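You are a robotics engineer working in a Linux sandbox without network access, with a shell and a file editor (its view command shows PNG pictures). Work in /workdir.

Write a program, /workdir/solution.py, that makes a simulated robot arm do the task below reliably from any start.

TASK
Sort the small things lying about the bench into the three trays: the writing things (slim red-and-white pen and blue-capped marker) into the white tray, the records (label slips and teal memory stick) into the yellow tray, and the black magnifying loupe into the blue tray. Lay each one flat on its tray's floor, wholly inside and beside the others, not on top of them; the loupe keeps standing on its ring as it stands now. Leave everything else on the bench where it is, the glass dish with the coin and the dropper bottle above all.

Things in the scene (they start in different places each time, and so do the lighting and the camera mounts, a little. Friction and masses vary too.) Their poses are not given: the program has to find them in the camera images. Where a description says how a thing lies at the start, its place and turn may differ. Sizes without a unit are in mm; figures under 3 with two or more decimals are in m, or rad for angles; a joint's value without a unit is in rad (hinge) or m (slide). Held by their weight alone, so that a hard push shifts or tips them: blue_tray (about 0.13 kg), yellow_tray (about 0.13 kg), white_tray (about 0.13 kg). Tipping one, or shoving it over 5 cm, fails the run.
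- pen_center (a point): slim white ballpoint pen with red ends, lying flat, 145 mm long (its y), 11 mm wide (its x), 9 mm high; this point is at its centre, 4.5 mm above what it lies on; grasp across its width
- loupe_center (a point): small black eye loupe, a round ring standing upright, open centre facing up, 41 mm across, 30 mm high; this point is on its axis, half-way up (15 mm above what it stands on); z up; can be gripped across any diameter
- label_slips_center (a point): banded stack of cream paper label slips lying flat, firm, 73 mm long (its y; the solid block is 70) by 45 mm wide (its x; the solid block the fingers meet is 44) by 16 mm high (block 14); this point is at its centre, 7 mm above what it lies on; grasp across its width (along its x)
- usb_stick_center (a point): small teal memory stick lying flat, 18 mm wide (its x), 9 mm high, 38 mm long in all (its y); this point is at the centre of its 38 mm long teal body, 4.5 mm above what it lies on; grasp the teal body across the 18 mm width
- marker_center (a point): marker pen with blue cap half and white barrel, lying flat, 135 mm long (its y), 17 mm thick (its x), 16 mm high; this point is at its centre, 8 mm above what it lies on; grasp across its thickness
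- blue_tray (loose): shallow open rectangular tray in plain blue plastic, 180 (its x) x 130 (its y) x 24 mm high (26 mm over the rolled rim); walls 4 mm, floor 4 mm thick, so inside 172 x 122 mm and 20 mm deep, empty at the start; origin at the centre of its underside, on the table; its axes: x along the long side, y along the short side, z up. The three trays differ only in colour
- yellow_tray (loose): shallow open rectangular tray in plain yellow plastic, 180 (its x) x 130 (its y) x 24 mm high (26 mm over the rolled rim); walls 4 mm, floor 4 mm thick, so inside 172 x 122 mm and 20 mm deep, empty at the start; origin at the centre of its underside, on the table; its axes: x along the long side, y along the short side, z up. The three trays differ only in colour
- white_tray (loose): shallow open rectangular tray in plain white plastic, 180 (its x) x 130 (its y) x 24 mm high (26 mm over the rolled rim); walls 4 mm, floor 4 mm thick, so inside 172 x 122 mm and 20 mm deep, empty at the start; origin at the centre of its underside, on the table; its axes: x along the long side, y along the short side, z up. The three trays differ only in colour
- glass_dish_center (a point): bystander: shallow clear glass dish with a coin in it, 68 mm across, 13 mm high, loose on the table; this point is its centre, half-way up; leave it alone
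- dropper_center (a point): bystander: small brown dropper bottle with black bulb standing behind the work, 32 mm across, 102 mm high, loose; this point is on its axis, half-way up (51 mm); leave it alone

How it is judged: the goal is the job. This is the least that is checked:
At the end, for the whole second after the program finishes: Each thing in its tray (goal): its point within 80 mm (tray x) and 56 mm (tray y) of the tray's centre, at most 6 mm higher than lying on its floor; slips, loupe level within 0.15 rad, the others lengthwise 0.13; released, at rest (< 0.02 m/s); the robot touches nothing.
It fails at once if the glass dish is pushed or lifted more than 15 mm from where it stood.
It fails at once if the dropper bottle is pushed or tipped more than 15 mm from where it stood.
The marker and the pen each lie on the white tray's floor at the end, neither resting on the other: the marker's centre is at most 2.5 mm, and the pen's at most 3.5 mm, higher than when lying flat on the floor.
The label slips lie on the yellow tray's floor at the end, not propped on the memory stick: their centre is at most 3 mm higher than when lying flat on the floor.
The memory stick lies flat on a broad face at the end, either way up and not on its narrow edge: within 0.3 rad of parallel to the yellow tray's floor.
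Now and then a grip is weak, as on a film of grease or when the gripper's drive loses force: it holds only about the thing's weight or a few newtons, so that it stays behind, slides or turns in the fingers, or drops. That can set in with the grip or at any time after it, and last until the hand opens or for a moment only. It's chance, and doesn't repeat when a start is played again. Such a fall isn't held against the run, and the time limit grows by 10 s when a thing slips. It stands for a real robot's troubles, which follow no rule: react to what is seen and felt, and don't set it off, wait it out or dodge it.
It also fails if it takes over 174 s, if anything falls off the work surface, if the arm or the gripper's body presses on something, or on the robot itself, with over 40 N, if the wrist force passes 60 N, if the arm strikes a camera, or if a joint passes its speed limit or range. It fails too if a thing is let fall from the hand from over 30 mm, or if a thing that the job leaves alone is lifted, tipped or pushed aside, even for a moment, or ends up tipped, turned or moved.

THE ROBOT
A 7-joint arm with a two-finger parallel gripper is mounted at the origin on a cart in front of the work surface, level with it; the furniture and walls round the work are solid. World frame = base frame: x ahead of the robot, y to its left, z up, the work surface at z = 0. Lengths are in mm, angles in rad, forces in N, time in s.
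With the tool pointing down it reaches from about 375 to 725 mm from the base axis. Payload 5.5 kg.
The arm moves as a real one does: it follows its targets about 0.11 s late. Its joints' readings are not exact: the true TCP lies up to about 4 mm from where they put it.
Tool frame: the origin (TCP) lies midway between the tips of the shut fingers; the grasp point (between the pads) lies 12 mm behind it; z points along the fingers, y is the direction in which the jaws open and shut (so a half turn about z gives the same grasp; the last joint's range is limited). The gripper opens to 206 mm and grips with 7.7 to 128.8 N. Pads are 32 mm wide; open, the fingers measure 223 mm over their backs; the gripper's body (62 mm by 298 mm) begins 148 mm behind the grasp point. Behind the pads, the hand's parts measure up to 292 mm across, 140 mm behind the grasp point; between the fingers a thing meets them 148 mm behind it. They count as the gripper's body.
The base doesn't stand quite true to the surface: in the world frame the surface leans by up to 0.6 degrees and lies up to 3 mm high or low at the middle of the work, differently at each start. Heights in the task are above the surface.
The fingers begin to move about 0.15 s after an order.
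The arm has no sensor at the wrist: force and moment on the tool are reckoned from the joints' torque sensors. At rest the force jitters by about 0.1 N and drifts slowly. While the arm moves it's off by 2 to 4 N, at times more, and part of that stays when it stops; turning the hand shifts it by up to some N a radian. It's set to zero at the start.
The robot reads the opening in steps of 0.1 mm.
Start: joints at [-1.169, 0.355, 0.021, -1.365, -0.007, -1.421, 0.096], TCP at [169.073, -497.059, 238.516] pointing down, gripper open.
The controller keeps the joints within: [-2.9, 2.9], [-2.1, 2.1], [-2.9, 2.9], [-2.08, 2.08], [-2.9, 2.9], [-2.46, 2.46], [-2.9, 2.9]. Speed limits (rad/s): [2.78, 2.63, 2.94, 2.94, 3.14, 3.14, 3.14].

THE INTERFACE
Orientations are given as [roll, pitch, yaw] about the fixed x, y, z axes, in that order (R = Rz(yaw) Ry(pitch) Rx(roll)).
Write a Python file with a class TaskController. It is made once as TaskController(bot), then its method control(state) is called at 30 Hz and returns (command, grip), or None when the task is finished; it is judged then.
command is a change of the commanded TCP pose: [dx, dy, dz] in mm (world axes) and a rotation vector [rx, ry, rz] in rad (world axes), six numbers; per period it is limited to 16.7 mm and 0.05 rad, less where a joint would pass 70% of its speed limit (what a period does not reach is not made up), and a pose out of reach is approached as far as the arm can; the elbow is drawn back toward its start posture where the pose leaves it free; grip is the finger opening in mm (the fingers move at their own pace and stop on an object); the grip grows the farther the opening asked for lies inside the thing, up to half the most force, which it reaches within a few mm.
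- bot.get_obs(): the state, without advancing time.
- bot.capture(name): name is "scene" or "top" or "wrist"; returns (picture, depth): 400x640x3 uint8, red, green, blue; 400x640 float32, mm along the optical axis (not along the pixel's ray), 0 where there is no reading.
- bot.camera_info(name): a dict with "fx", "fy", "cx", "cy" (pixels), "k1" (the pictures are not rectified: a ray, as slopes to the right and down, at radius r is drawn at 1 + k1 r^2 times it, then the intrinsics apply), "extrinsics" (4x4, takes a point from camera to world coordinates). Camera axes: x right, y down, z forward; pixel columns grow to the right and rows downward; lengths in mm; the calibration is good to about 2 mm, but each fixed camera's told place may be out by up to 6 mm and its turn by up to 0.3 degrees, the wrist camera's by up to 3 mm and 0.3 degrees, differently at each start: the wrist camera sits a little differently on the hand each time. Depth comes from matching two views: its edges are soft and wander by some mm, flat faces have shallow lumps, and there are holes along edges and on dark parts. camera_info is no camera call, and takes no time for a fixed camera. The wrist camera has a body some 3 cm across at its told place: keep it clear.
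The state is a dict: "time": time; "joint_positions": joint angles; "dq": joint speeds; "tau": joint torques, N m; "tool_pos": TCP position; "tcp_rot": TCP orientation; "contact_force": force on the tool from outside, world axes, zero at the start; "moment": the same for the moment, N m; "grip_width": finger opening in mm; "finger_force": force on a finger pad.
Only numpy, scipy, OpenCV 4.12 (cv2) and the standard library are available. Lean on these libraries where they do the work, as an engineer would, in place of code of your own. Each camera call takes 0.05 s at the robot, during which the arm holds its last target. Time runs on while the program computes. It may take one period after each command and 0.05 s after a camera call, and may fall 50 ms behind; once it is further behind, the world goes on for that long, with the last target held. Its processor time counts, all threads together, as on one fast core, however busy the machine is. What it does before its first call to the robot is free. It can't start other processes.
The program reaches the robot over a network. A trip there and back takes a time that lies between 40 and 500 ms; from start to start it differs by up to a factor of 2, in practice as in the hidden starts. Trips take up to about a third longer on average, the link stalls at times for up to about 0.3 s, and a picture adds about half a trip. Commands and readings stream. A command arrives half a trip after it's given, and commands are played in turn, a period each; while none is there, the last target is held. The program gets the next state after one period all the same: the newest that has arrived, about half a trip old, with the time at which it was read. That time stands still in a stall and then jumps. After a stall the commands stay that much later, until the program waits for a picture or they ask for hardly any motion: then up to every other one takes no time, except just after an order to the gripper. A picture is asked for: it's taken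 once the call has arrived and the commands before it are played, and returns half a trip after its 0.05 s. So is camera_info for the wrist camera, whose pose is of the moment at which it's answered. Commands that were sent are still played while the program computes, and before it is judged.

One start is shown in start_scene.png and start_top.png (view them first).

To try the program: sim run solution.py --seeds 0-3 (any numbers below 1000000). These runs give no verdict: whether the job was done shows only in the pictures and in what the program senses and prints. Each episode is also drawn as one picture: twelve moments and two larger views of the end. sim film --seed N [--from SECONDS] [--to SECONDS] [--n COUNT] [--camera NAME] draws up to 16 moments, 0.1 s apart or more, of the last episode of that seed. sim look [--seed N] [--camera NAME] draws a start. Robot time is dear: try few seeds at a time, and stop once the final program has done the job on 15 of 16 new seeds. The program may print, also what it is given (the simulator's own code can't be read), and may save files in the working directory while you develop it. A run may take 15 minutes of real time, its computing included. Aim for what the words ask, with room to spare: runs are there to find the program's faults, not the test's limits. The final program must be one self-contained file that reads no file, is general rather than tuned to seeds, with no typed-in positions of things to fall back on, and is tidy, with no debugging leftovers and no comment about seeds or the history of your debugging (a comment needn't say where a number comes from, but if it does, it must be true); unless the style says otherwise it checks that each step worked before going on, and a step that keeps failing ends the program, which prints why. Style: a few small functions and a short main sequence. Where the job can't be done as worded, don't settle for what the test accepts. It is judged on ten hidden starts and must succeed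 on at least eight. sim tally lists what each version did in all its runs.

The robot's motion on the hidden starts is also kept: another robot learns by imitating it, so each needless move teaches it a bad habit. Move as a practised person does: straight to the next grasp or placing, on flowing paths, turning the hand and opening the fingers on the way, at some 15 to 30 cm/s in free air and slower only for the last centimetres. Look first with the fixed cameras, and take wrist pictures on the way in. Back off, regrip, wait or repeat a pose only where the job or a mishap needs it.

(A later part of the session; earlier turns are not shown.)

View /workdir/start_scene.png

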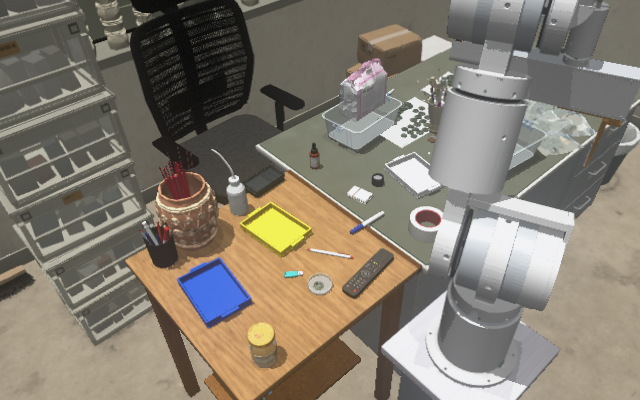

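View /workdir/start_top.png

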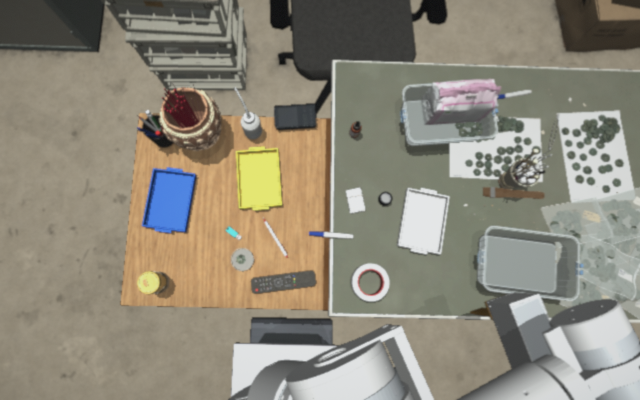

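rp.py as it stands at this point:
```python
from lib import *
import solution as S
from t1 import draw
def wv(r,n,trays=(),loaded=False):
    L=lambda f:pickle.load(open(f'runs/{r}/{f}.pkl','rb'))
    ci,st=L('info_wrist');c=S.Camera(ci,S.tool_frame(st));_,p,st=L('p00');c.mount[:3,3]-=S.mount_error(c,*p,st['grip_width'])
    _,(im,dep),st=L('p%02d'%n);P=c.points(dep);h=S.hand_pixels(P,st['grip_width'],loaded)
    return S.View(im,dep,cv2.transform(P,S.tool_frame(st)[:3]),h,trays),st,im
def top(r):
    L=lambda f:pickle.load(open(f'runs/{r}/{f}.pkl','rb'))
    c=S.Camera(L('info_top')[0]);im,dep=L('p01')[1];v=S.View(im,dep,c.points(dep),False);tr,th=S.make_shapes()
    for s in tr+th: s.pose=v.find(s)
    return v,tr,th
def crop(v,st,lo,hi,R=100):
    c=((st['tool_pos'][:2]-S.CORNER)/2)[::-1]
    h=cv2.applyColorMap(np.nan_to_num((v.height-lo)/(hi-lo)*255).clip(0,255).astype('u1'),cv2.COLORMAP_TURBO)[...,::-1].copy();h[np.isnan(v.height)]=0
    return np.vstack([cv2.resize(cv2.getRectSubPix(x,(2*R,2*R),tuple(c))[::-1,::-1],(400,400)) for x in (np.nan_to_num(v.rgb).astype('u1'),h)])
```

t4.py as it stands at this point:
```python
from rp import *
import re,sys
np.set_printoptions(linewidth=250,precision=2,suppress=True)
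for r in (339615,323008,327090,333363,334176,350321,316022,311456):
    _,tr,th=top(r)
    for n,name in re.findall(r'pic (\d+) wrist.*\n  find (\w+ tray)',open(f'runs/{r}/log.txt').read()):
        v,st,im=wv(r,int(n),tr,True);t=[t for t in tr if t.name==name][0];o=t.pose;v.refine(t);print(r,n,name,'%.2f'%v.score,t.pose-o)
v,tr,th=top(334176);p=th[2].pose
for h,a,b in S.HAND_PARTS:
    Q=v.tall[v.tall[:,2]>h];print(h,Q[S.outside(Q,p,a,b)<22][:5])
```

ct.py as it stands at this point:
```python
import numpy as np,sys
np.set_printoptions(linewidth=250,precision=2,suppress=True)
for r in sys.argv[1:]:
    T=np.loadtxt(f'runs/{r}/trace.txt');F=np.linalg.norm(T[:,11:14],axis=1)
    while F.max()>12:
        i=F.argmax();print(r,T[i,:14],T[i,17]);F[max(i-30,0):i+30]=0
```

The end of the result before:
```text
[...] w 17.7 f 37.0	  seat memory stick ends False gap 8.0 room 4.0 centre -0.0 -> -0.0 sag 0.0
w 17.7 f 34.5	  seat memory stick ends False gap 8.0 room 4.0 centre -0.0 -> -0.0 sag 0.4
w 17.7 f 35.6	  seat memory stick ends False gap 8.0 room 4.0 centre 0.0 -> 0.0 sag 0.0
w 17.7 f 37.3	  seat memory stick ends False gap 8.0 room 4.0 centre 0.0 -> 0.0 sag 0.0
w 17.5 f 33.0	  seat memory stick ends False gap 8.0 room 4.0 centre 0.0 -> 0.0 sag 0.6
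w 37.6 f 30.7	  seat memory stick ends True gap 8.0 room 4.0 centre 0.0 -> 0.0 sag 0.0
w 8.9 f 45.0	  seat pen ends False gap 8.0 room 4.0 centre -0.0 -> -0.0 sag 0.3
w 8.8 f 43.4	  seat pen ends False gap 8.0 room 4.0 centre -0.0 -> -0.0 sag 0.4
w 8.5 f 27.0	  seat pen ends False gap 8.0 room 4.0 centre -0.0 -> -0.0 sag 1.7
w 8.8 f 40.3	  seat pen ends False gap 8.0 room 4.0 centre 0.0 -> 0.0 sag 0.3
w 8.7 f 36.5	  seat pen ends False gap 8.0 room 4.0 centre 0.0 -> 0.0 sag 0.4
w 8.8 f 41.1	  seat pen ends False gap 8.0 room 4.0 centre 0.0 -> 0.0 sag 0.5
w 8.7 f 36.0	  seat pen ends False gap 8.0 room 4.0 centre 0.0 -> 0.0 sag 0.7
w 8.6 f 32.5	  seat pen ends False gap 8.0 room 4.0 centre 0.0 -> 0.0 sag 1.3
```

```bash
cd /workdir; cat > t7.py <<'E'
from rp import *
import os,re
np.set_printoptions(linewidth=250,precision=0,suppress=True)
for r in sorted(os.listdir('runs')):
    t=open(f'runs/{r}/log.txt').read()
    for n,sag in re.findall(r'seat (.*) ends True.*sag (.*)',t):
        v,tr,th=top(r);s=[x for x in th if x.name==n][0];T=v.tall[(v.tall[:,0]>480)&(v.tall[:,2]<300)]
        P=S.offset_poses(s.pose,[(x*s.size[0],0,0) for x in (-.24,0,.24)])
        print(r,n,s.pose[:2],sag,[S.room(P,T,[h],60) for h in S.HAND_PARTS],S.room([s.pose+[0,0,np.pi/2]],T,S.HAND_PARTS,60))
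E
python3 t7.py; cat > sl.py <<'E'
import numpy as np,sys
np.set_printoptions(linewidth=250,precision=1,suppress=True)
for r in sys.argv[1:]:
    T=np.loadtxt(f'runs/{r}/trace.txt');closed=np.isin(T[:,5].round(1),[7.8,14.1,43.8,68.8,16.8,36.8,37.5]);e=closed&(T[:,10]<.02)&(T[:,9]<T[:,5]+.5)
    for i in np.where(e[1:]&~e[:-1])[0]: print(r,T[i,0],T[i,5],'z',T[i,8],'F',T[i-14:i+2,10])
E
python3 sl.py 347395 331648 333455; cat solution.py | sed -n '/^class TaskController/,$p'
```

View /workdir/pics/film_70_25.png

```text
311456 label slips [ 500. -276.] 0.0 [array([60., 60., 60.]), array([60., 60., 60.]), array([60., 60., 60.])] [60.]
317832 label slips [ 478. -187.] 0.0 [array([60., 60., 60.]), array([60., 60., 60.]), array([60., 60., 60.])] [60.]
323008 memory stick [ 489. -283.] 0.0 [array([60., 60., 60.]), array([60., 60., 60.]), array([60., 60., 60.])] [60.]
327090 label slips [ 523. -211.] 1.1 [array([60., 60., 60.]), array([60., 60., 60.]), array([60., 60., 60.])] [60.]
329421 label slips [623. 160.] 0.5 [array([31., 31., 31.]), array([-13., -13., -15.]), array([60., 60., 60.])] [60.]
331648 label slips [ 554. -272.] 0.0 [array([60., 60., 60.]), array([60., 60., 60.]), array([60., 60., 60.])] [60.]
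333363 label slips [630. 231.] 6.1 [array([-4., 11., 23.]), array([-21.,  -4.,  13.]), array([53., 53., 53.])] [22.]
347344 label slips [692. 112.] 6.2 [array([26., 26., 26.]), array([-21., -21., -22.]), array([60., 60., 60.])] [24.]
347395 memory stick [567. 250.] 0.0 [array([41., 40., 38.]), array([13.,  6.,  3.]), array([60., 60., 60.])] [60.]
349253 memory stick [558. 213.] 0.0 [array([55., 54., 54.]), array([11., 11., 11.]), array([60., 60., 60.])] [60.]
350672 memory stick [625. 254.] 1.3 [array([11.,  5., -0.]), array([ -2., -11., -20.]), array([44., 44., 44.])] [27.]
347395 16.33 43.8 z 13.53 F [26.3 39.3 40.6 40.6 40.7 40.5 15.3  8.7  3.7  1.2  1.   1.1  1.1  1.1  0.   0. ]
331648 16.91 7.8 z 6.83 F [ 0.9 22.7 33.3 36.4 37.4 37.5 36.2 20.4  4.6  0.8  0.5  0.4  0.3  0.   0.   0. ]
331648 31.98 37.5 z 18.97 F [51.4 52.6 52.9 52.9 39.  29.9 29.9 23.7 23.6 23.5 23.5 23.5 19.6 15.2  8.   0. ]
class TaskController:
    """Methods that move the robot are generators, yielding one command a period."""

    def __init__(self, bot):
        self.bot = bot
        self.trays, self.things = make_shapes()
        self.heights = np.zeros(GRID, np.float32)
        self.tall = None                    # points of tall things, from the top camera
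        self.in_hand = None                 # the latest wrist picture's points, in tool axes
        wrist_info = bot.camera_info("wrist")
        self.state = bot.get_obs()
        self.hand = np.r_[self.state["tool_pos"], self.state["tcp_rot"][2]]     # as commanded
        self.home = self.hand.copy()
        self.grip = self.state["grip_width"]
        self.top = Camera(bot.camera_info("top"))
        self.wrist = Camera(wrist_info, tool_frame(self.state))
        self.commands = self.main()

    def control(self, state):
        self.state = state
        try:
            return next(self.commands, None)
        except Failure as reason:
            print("Stopped:", reason)
            return None

    def main(self):
        self.wrist.mount[:3, 3] -= mount_error(self.wrist, *self.bot.capture("wrist"), self.grip)
        view = self.top_view()
        for shape in self.trays + self.things:
            shape.pose = view.find(shape)
            if shape.pose is None:
                raise Failure(f"can't see the {shape.name}")
        order = list(best_order(self.things, self.hand))
        while order:
            yield from self.sort(order.pop(0), order)
        yield from self.follow([self.above(LOOK_HEIGHT)])
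        print("All five things are in their trays.")

    def sort(self, thing, still_to_sort):
        """Bring the thing to its tray, unless it has fallen there and leaves room for the rest."""
        for _ in range(ATTEMPTS):
            view, grasp = yield from self.approach(thing)
            if is_sorted(thing, view) and all(
                    slot_room(Grasp(other, False, FINGER_GAPS[0]), self.things)[1].max() > 3
                    for other in still_to_sort):
                return
            yield from self.pick(grasp, view)
            if (yield from self.place(grasp)):
                return
        yield from self.follow([self.above(LOOK_HEIGHT)])
        raise Failure(f"the {thing.name} is not in its tray after {ATTEMPTS} attempts")

    def approach(self, thing):
        """Come over the thing, see exactly how it lies and choose the grasp."""
        for _ in range(ATTEMPTS):
            self.forget(thing)
            grasp = plan_grasp(thing, self.hand, self.obstacles(), self.tall, TRAY_FLOOR)
            yield from self.travel(grasp.pose, grip=grasp.opening)
            view = yield from self.wrist_view()
            if not view.refine(thing, CERTAIN):
                yield from self.search(thing, view)
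                continue
            if outside(thing.pose[None], thing.tray.pose, *TRAY_INSIDE)[0] < 0:
                view.refine(thing.tray)
            floor = max(view.underside(thing), 0)
            return view, plan_grasp(thing, self.hand, self.obstacles(), self.tall, floor, grasp)
        raise Failure(f"can't make out the {thing.name} from close by")

    def search(self, thing, view):
        """Find a thing that has strayed: in this view, from higher up, or with the arm aside."""
        pose = view.find(thing, thing.pose, 200, CERTAIN)
        if pose is None:
            yield from self.follow([self.above(220)])
            pose = (yield from self.wrist_view()).find(thing, thing.pose, 250, CERTAIN)
        if pose is None:
            yield from self.travel(self.home[[0, 1, 3]], height=self.home[2])
            pose = self.top_view().find(thing, least=CERTAIN)
        if pose is None:
            raise Failure(f"can't find the {thing.name} lying as it should any more")
        thing.pose = pose

    def pick(self, grasp, view):
        """Go down and shut the fingers on the thing."""
        thing, pose = grasp.thing, grasp.pose
        along = (pose - thing.pose)[:2] @ [np.cos(thing.pose[2]), np.sin(thing.pose[2])]
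        landing = [view.level(pose, patch(-14, 14, 3, 8, 3) + [0, side * (grasp.opening / 2 + 4)])
                   for side in (-1, 1)]
        floor = max(0, view.underside(thing, along) - 1.5, *landing)
        if grasp.room < -6:
            raise Failure(f"there is no room for the fingers beside the {thing.name}")
        self.grip = grasp.opening
        yield from self.descend(pose, view.bench(pose) + floor + thing.tips)
        self.grip = grasp.width - thing.squeeze
        self.forget(thing)
        yield from self.wait(0.27, rising=2.5)      # so as not to press the thing on the bench

    def place(self, grasp):
        """Carry the thing to its tray, watching the grip, and set it down; True if it lies right."""
        thing = grasp.thing
        centre = (thing.pose - grasp.pose)[:2] @ [np.cos(grasp.pose[2]), np.sin(grasp.pose[2])]

        def lost():
            if self.holding():
                thing.pose = np.r_[self.state["tool_pos"][:2], self.state["tcp_rot"][2] + grasp.turn]
            return not self.holding()

        slot, tray_then = plan_slot(grasp, self.hand, self.things, self.tall), thing.tray.pose
        yield from self.travel(slot, stop=lost)
        if not lost():
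            view = yield from self.wrist_view(loaded=True)
        if lost():
            print(f"The {thing.name} slipped from the fingers.")
            return False
        if not view.refine(thing.tray):
            raise Failure(f"can't make out the {thing.tray.name} from close by")
        slot += thing.tray.pose - tray_then
        centre, sag = seat(self.in_hand, grasp, centre)
        pose, thing.pose = offset_poses(slot, [(-centre, 0, 0), (0, 0, grasp.turn)])
        yield from self.descend(pose, view.bench(pose) + TRAY_FLOOR + SET_DOWN_GAP + thing.tips + sag)
        yield from self.release(grasp)
        view = yield from self.wrist_view()
        if view.refine(thing) and is_sorted(thing, view):
            return True
        print(f"The {thing.name} may not lie right; looking again.")
        return False

    def holding(self):
        """Whether something keeps the fingers apart, however weakly they press."""
        return self.state["grip_width"] > self.grip + 0.5 or self.state["finger_force"] > 0.01

    def release(self, grasp):
        self.grip = grasp.opening
        yield from self.wait(0.2)

    # pictures and the obstacle map

    def top_view(self):
        picture, depth = self.bot.capture("top")
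        points = self.top.points(depth)
        arm = np.r_[self.hand[:2] / 2, bearing(self.hand)]
        near_arm = outside(points.reshape(-1, 3), arm, np.linalg.norm(arm[:2]), 0) < 260
        hidden = points[..., 2] > np.where(near_arm.reshape(depth.shape), 120, 300)
        hidden = cv2.dilate(np.uint8(hidden & (depth > 0)), np.ones((7, 7))) > 0
        view = View(picture, depth, points, hidden)
        self.tall = view.tall
        return self.remember(view)

    def wrist_view(self, loaded=False):
        yield from self.wait(0.15)          # the arm catches up with its target
        picture, depth = self.bot.capture("wrist")
        self.state = self.bot.get_obs()
        self.in_hand = self.wrist.points(depth)
        hidden = hand_pixels(self.in_hand, self.state["grip_width"], loaded)
        frame = tool_frame(self.state)
        frame[2, 3] += 0.7 * np.clip(self.hand[2] - frame[2, 3], 0, 3)  # the arm dips after the picture
        points = cv2.transform(self.in_hand, frame[:3])
        return self.remember(View(picture, depth, points, hidden, self.trays, close=True))

    def remember(self, view):
        noise = 0 if view.close else 12
        np.copyto(self.heights, view.height * (view.height > noise), where=np.isfinite(view.height))
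        return view

    def forget(self, thing):
        cells = np.argwhere(self.heights > 5)
        own = outside(cells * CELL + CORNER, thing.pose, thing.size[0] / 2 + thing.plug, thing.size[1] / 2) < 7
        self.heights[tuple(cells[own].T)] = 0

    def obstacles(self):
        """(x, y, height) of all that stands on the bench."""
        raised = self.heights > 5
        return np.c_[np.argwhere(raised) * CELL + CORNER, self.heights[raised]]

    # motion

    def above(self, z):
        """A leg of a path, straight up to z."""
        return np.r_[self.hand[:2], max(z, self.hand[2]), self.hand[3]], VERTICAL

    def travel(self, pose, height=LOOK_HEIGHT, grip=None, stop=None):
        """Rise, and cross over what lies between to where the wrist camera sees pose."""
        goal = to_world(pose, [(-LOOK_BACK, 0)])[0]
        track = np.c_[within_reach(np.linspace(self.hand[:2], goal, 20)),
                      np.linspace(self.hand[3], pose[2], 20)]
        needed = np.max([[self.tall[outside(self.tall, at, *half) < 12, 2].max(initial=0) + 20 - level
                          for at in track] for level, *half in [(-5, 75, 45)] + HAND_PARTS], 0)
        along = np.linspace(0, np.linalg.norm(goal - self.hand[:2]), 20)
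        heights = np.maximum(np.linspace(*np.maximum([self.hand[2], height], CARRY_HEIGHT), 20),
                             (needed - 0.4 * abs(along - along[:, None])).max(1))
        legs = [self.above(heights[0] - 10)]
        legs += [(np.insert(at, 2, z), CRUISE) for at, z in zip(track[1:], heights[1:])]
        legs += [(np.insert(track[-1], 2, height), SINK)]
        yield from self.follow(legs, grip, stop)

    def descend(self, pose, z):
        """Line up over pose on the way down to z, the last part slowly."""
        if room([pose], self.tall, HAND_PARTS, 0)[0] < -8:
            raise Failure("something tall leaves the hand no room to go down")
        yield from self.follow([(np.insert(pose, 2, z + rest), speed)
                                for rest, speed in ((42, VERTICAL), (8, VERTICAL), (0, CREEP))])

    def follow(self, legs, grip=None, stop=None):
        """Flow through legs of (hand pose, speed); grip is set once clear, stop() brakes."""
        poses = np.array([self.hand] + [pose for pose, _ in legs])
        spans = [max(np.linalg.norm(change[:3]) / speed, abs(change[3]) / TURN, 1e-6)
                 for change, (_, speed) in zip(np.diff(poses, axis=0), legs)]
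        ticks = np.cumsum([0] + spans) * RATE
        steps = np.diff([np.interp(np.arange(ticks[-1] + 1), ticks, axis) for axis in poses.T]).T
        steps = np.pad(steps, ((len(BLEND) - 1,) * 2, (0, 0)))
        for tick in range(len(steps) - len(BLEND) + 1):
            window = steps[tick:tick + len(BLEND)]
            if not window.any():
                return
            if stop and stop():
                steps[tick + len(BLEND):] = 0
            if grip and self.hand[2] > 45:
                self.grip = grip
            yield self.command(BLEND @ window)

    def wait(self, seconds, rising=0.0):
        for _ in range(round(seconds * RATE)):
            yield self.command(np.array([0, 0, rising / RATE, 0]))

    def command(self, step):
        self.hand = self.hand + step
        return np.r_[step[:3], 0, 0, step[3]], self.grip
```

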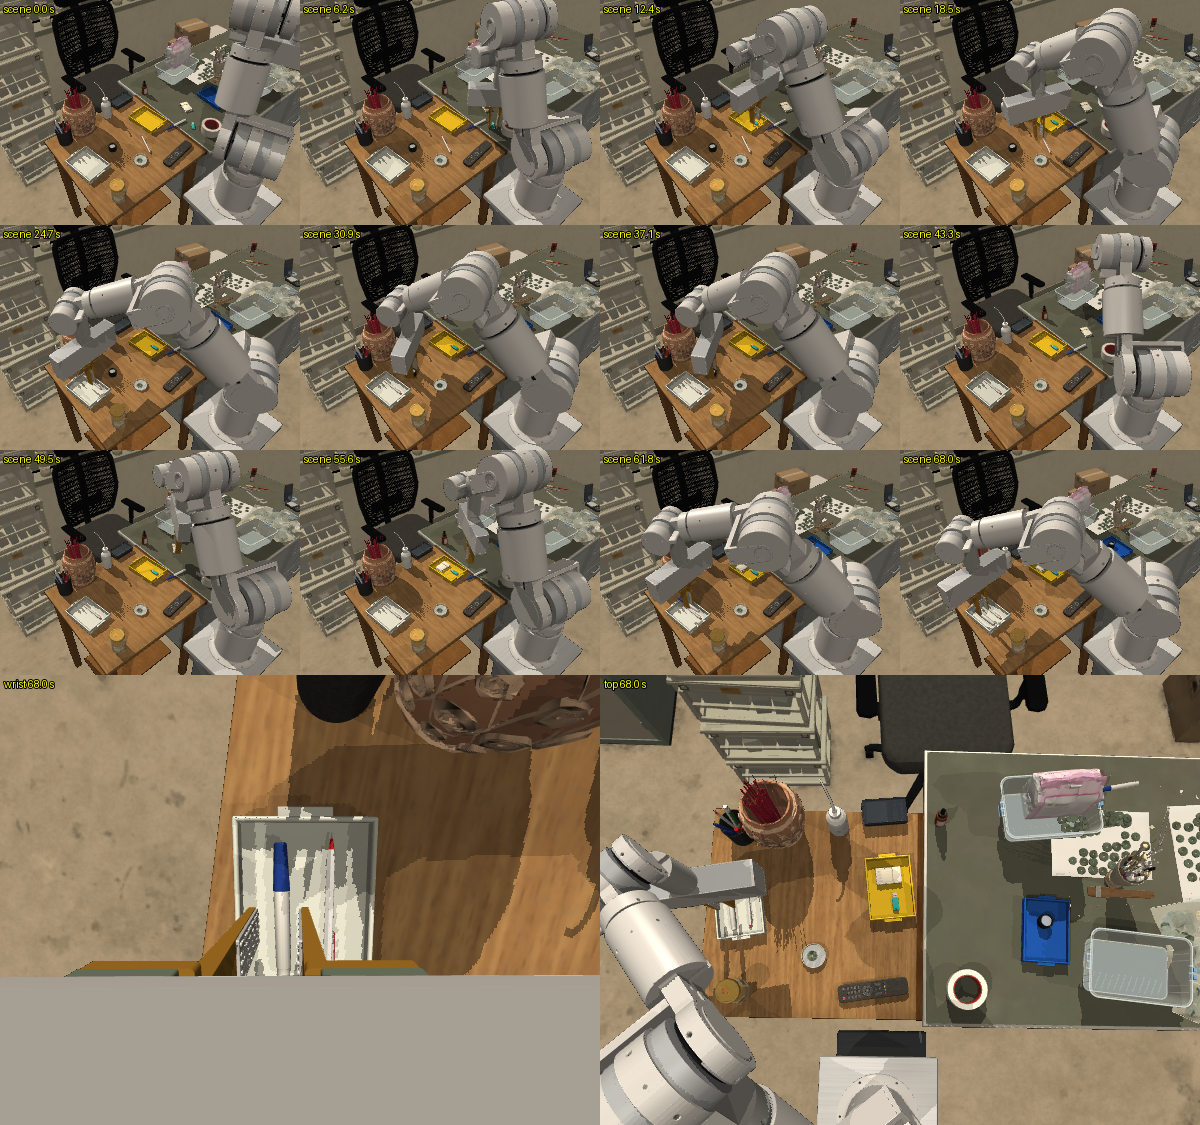

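```bash
cd /workdir; cat > t8.py <<'E'
from rp import *
import os,re
np.set_printoptions(linewidth=250,precision=0,suppress=True)
class B:
    def __init__(s,r): s.L=lambda f:pickle.load(open(f'runs/{r}/{f}.pkl','rb'))
    def camera_info(s,n): return s.L('info_'+n)[0]
    def get_obs(s): return s.L('p00')[2]
    def capture(s,n): return s.L('p01')[1]
o=[]
for r in '311456 317832 323008 327090 331648 329421'.split():
    c=S.TaskController(B(r));v=c.top_view()
    for s in c.trays+c.things: s.pose=v.find(s)
    H=np.zeros(S.GRID);ij=np.rint((c.tall[:,:2]-S.CORNER)/2).astype(int);np.maximum.at(H,tuple(ij.T),c.tall[:,2]);H=cv2.dilate(H,np.ones((2,2)))
    im=np.nan_to_num(v.rgb).astype('u1')//2;im[H>0]=cv2.applyColorMap((H*.85).astype('u1'),cv2.COLORMAP_TURBO)[...,::-1][H>0];o.append(im[::-1,::-1][:,60:])
    for s in c.things[2:4]:
        c.forget(s);g=S.plan_grasp(s,c.hand,c.obstacles(),c.tall,4);print(r,s.name,g.by_ends,g.gap,g.room,S.room([s.pose],c.tall,S.HAND_PARTS,60))
save('a.png',np.vstack([np.hstack(o[:3]),np.hstack(o[3:])]))
E
python3 t8.py; grep -B5 -A3 "sag 6" runs/347344/log.txt; awk '$6==68.8' runs/347344/trace.txt | cut -d' ' -f1-14| awk 'NR%4==0' | head -14
```

View /workdir/a.png

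```text
311456 label slips False 8.0 4.0 [60.]
311456 memory stick False 8.0 4.0 [60.]
317832 label slips False 8.0 4.0 [60.]
317832 memory stick False 8.0 4.0 [37.]
323008 label slips False 8.0 4.0 [60.]
323008 memory stick False 8.0 4.0 [60.]
327090 label slips False 8.0 4.0 [60.]
327090 memory stick False 8.0 4.0 [60.]
331648 label slips False 8.0 4.0 [60.]
331648 memory stick False 8.0 4.0 [60.]
329421 label slips True 8.0 4.0 [-13.]
329421 memory stick False 8.0 4.0 [60.]
pic 5 wrist t 16.93 [685.89  98.29  58.29] w 86.0 f 0.0
  find label slips 0.75 [689.79 112.53   2.71] d [-2.2   0.87  0.01] under -0.3 bench -3.0
descend [689.79 112.53   1.14] 0.2 from [686.09  98.96  58.     1.14]
pic 6 wrist t 23.59 [561.46 403.19  57.54] w 69.4 f 30.0
  find yellow tray 0.52 [535.4  400.91   0.13] d [-3.4  -0.02  0.01] under 4.0 bench -4.4
  seat label slips ends True gap 8.0 room 4.0 centre 0.0 -> 0.0 sag 6.2
descend [572.13 405.4    0.13] 10.4 from [561.64 403.72  58.     0.12]
pic 7 wrist t 25.67 [572.12 404.96  10.5 ] w 86.0 f 0.0
  find label slips 0.76 [571.24 405.69   1.7 ] d [-0.89  0.29 -0.  ] under 3.8 bench -4.7
18.46 689.79 112.53 0.49 1.14 68.80 689.81 111.81 1.24 86.03 0.00 2.49 0.84 1.91
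18.60 689.79 112.53 0.82 1.14 68.80 689.08 111.88 0.52 86.03 0.00 3.31 0.49 1.60
18.73 689.79 112.53 1.16 1.14 68.80 688.11 111.81 -0.15 86.03 0.00 3.22 0.68 1.41
18.87 689.79 112.53 4.04 1.14 68.80 688.86 112.04 0.26 71.80 0.00 2.80 0.66 0.99
19.00 689.79 112.53 12.42 1.14 68.80 690.29 112.32 1.15 69.76 39.40 2.60 0.70 0.06
19.13 689.79 112.53 27.08 1.14 68.80 690.97 112.56 1.75 69.76 39.61 2.03 0.75 -0.41
19.27 689.79 112.53 45.87 1.14 68.80 689.78 112.43 3.39 69.76 39.62 2.10 0.81 -1.82
19.39 689.79 112.53 65.82 1.14 68.80 687.67 111.99 10.40 69.76 39.62 1.13 1.79 -2.90
19.52 689.79 112.53 85.82 1.14 68.80 688.91 111.24 28.80 69.76 39.62 2.38 0.83 -2.29
19.68 689.71 112.73 105.87 1.14 68.80 690.88 109.41 54.03 69.76 39.62 1.04 1.04 -1.27
19.80 688.56 115.34 126.12 1.13 68.80 691.17 108.47 73.42 69.76 39.61 1.00 0.86 -1.81
19.93 684.40 124.80 145.93 1.10 68.80 690.89 109.12 91.95 69.76 39.61 1.43 -0.83 -1.20
20.07 676.04 143.78 164.01 1.03 68.80 690.56 109.76 113.18 69.76 39.62 0.95 -1.16 -1.37
20.20 664.25 170.57 179.50 0.94 68.80 689.33 112.32 133.45 69.98 4.12 2.22 -1.39 -1.88
```

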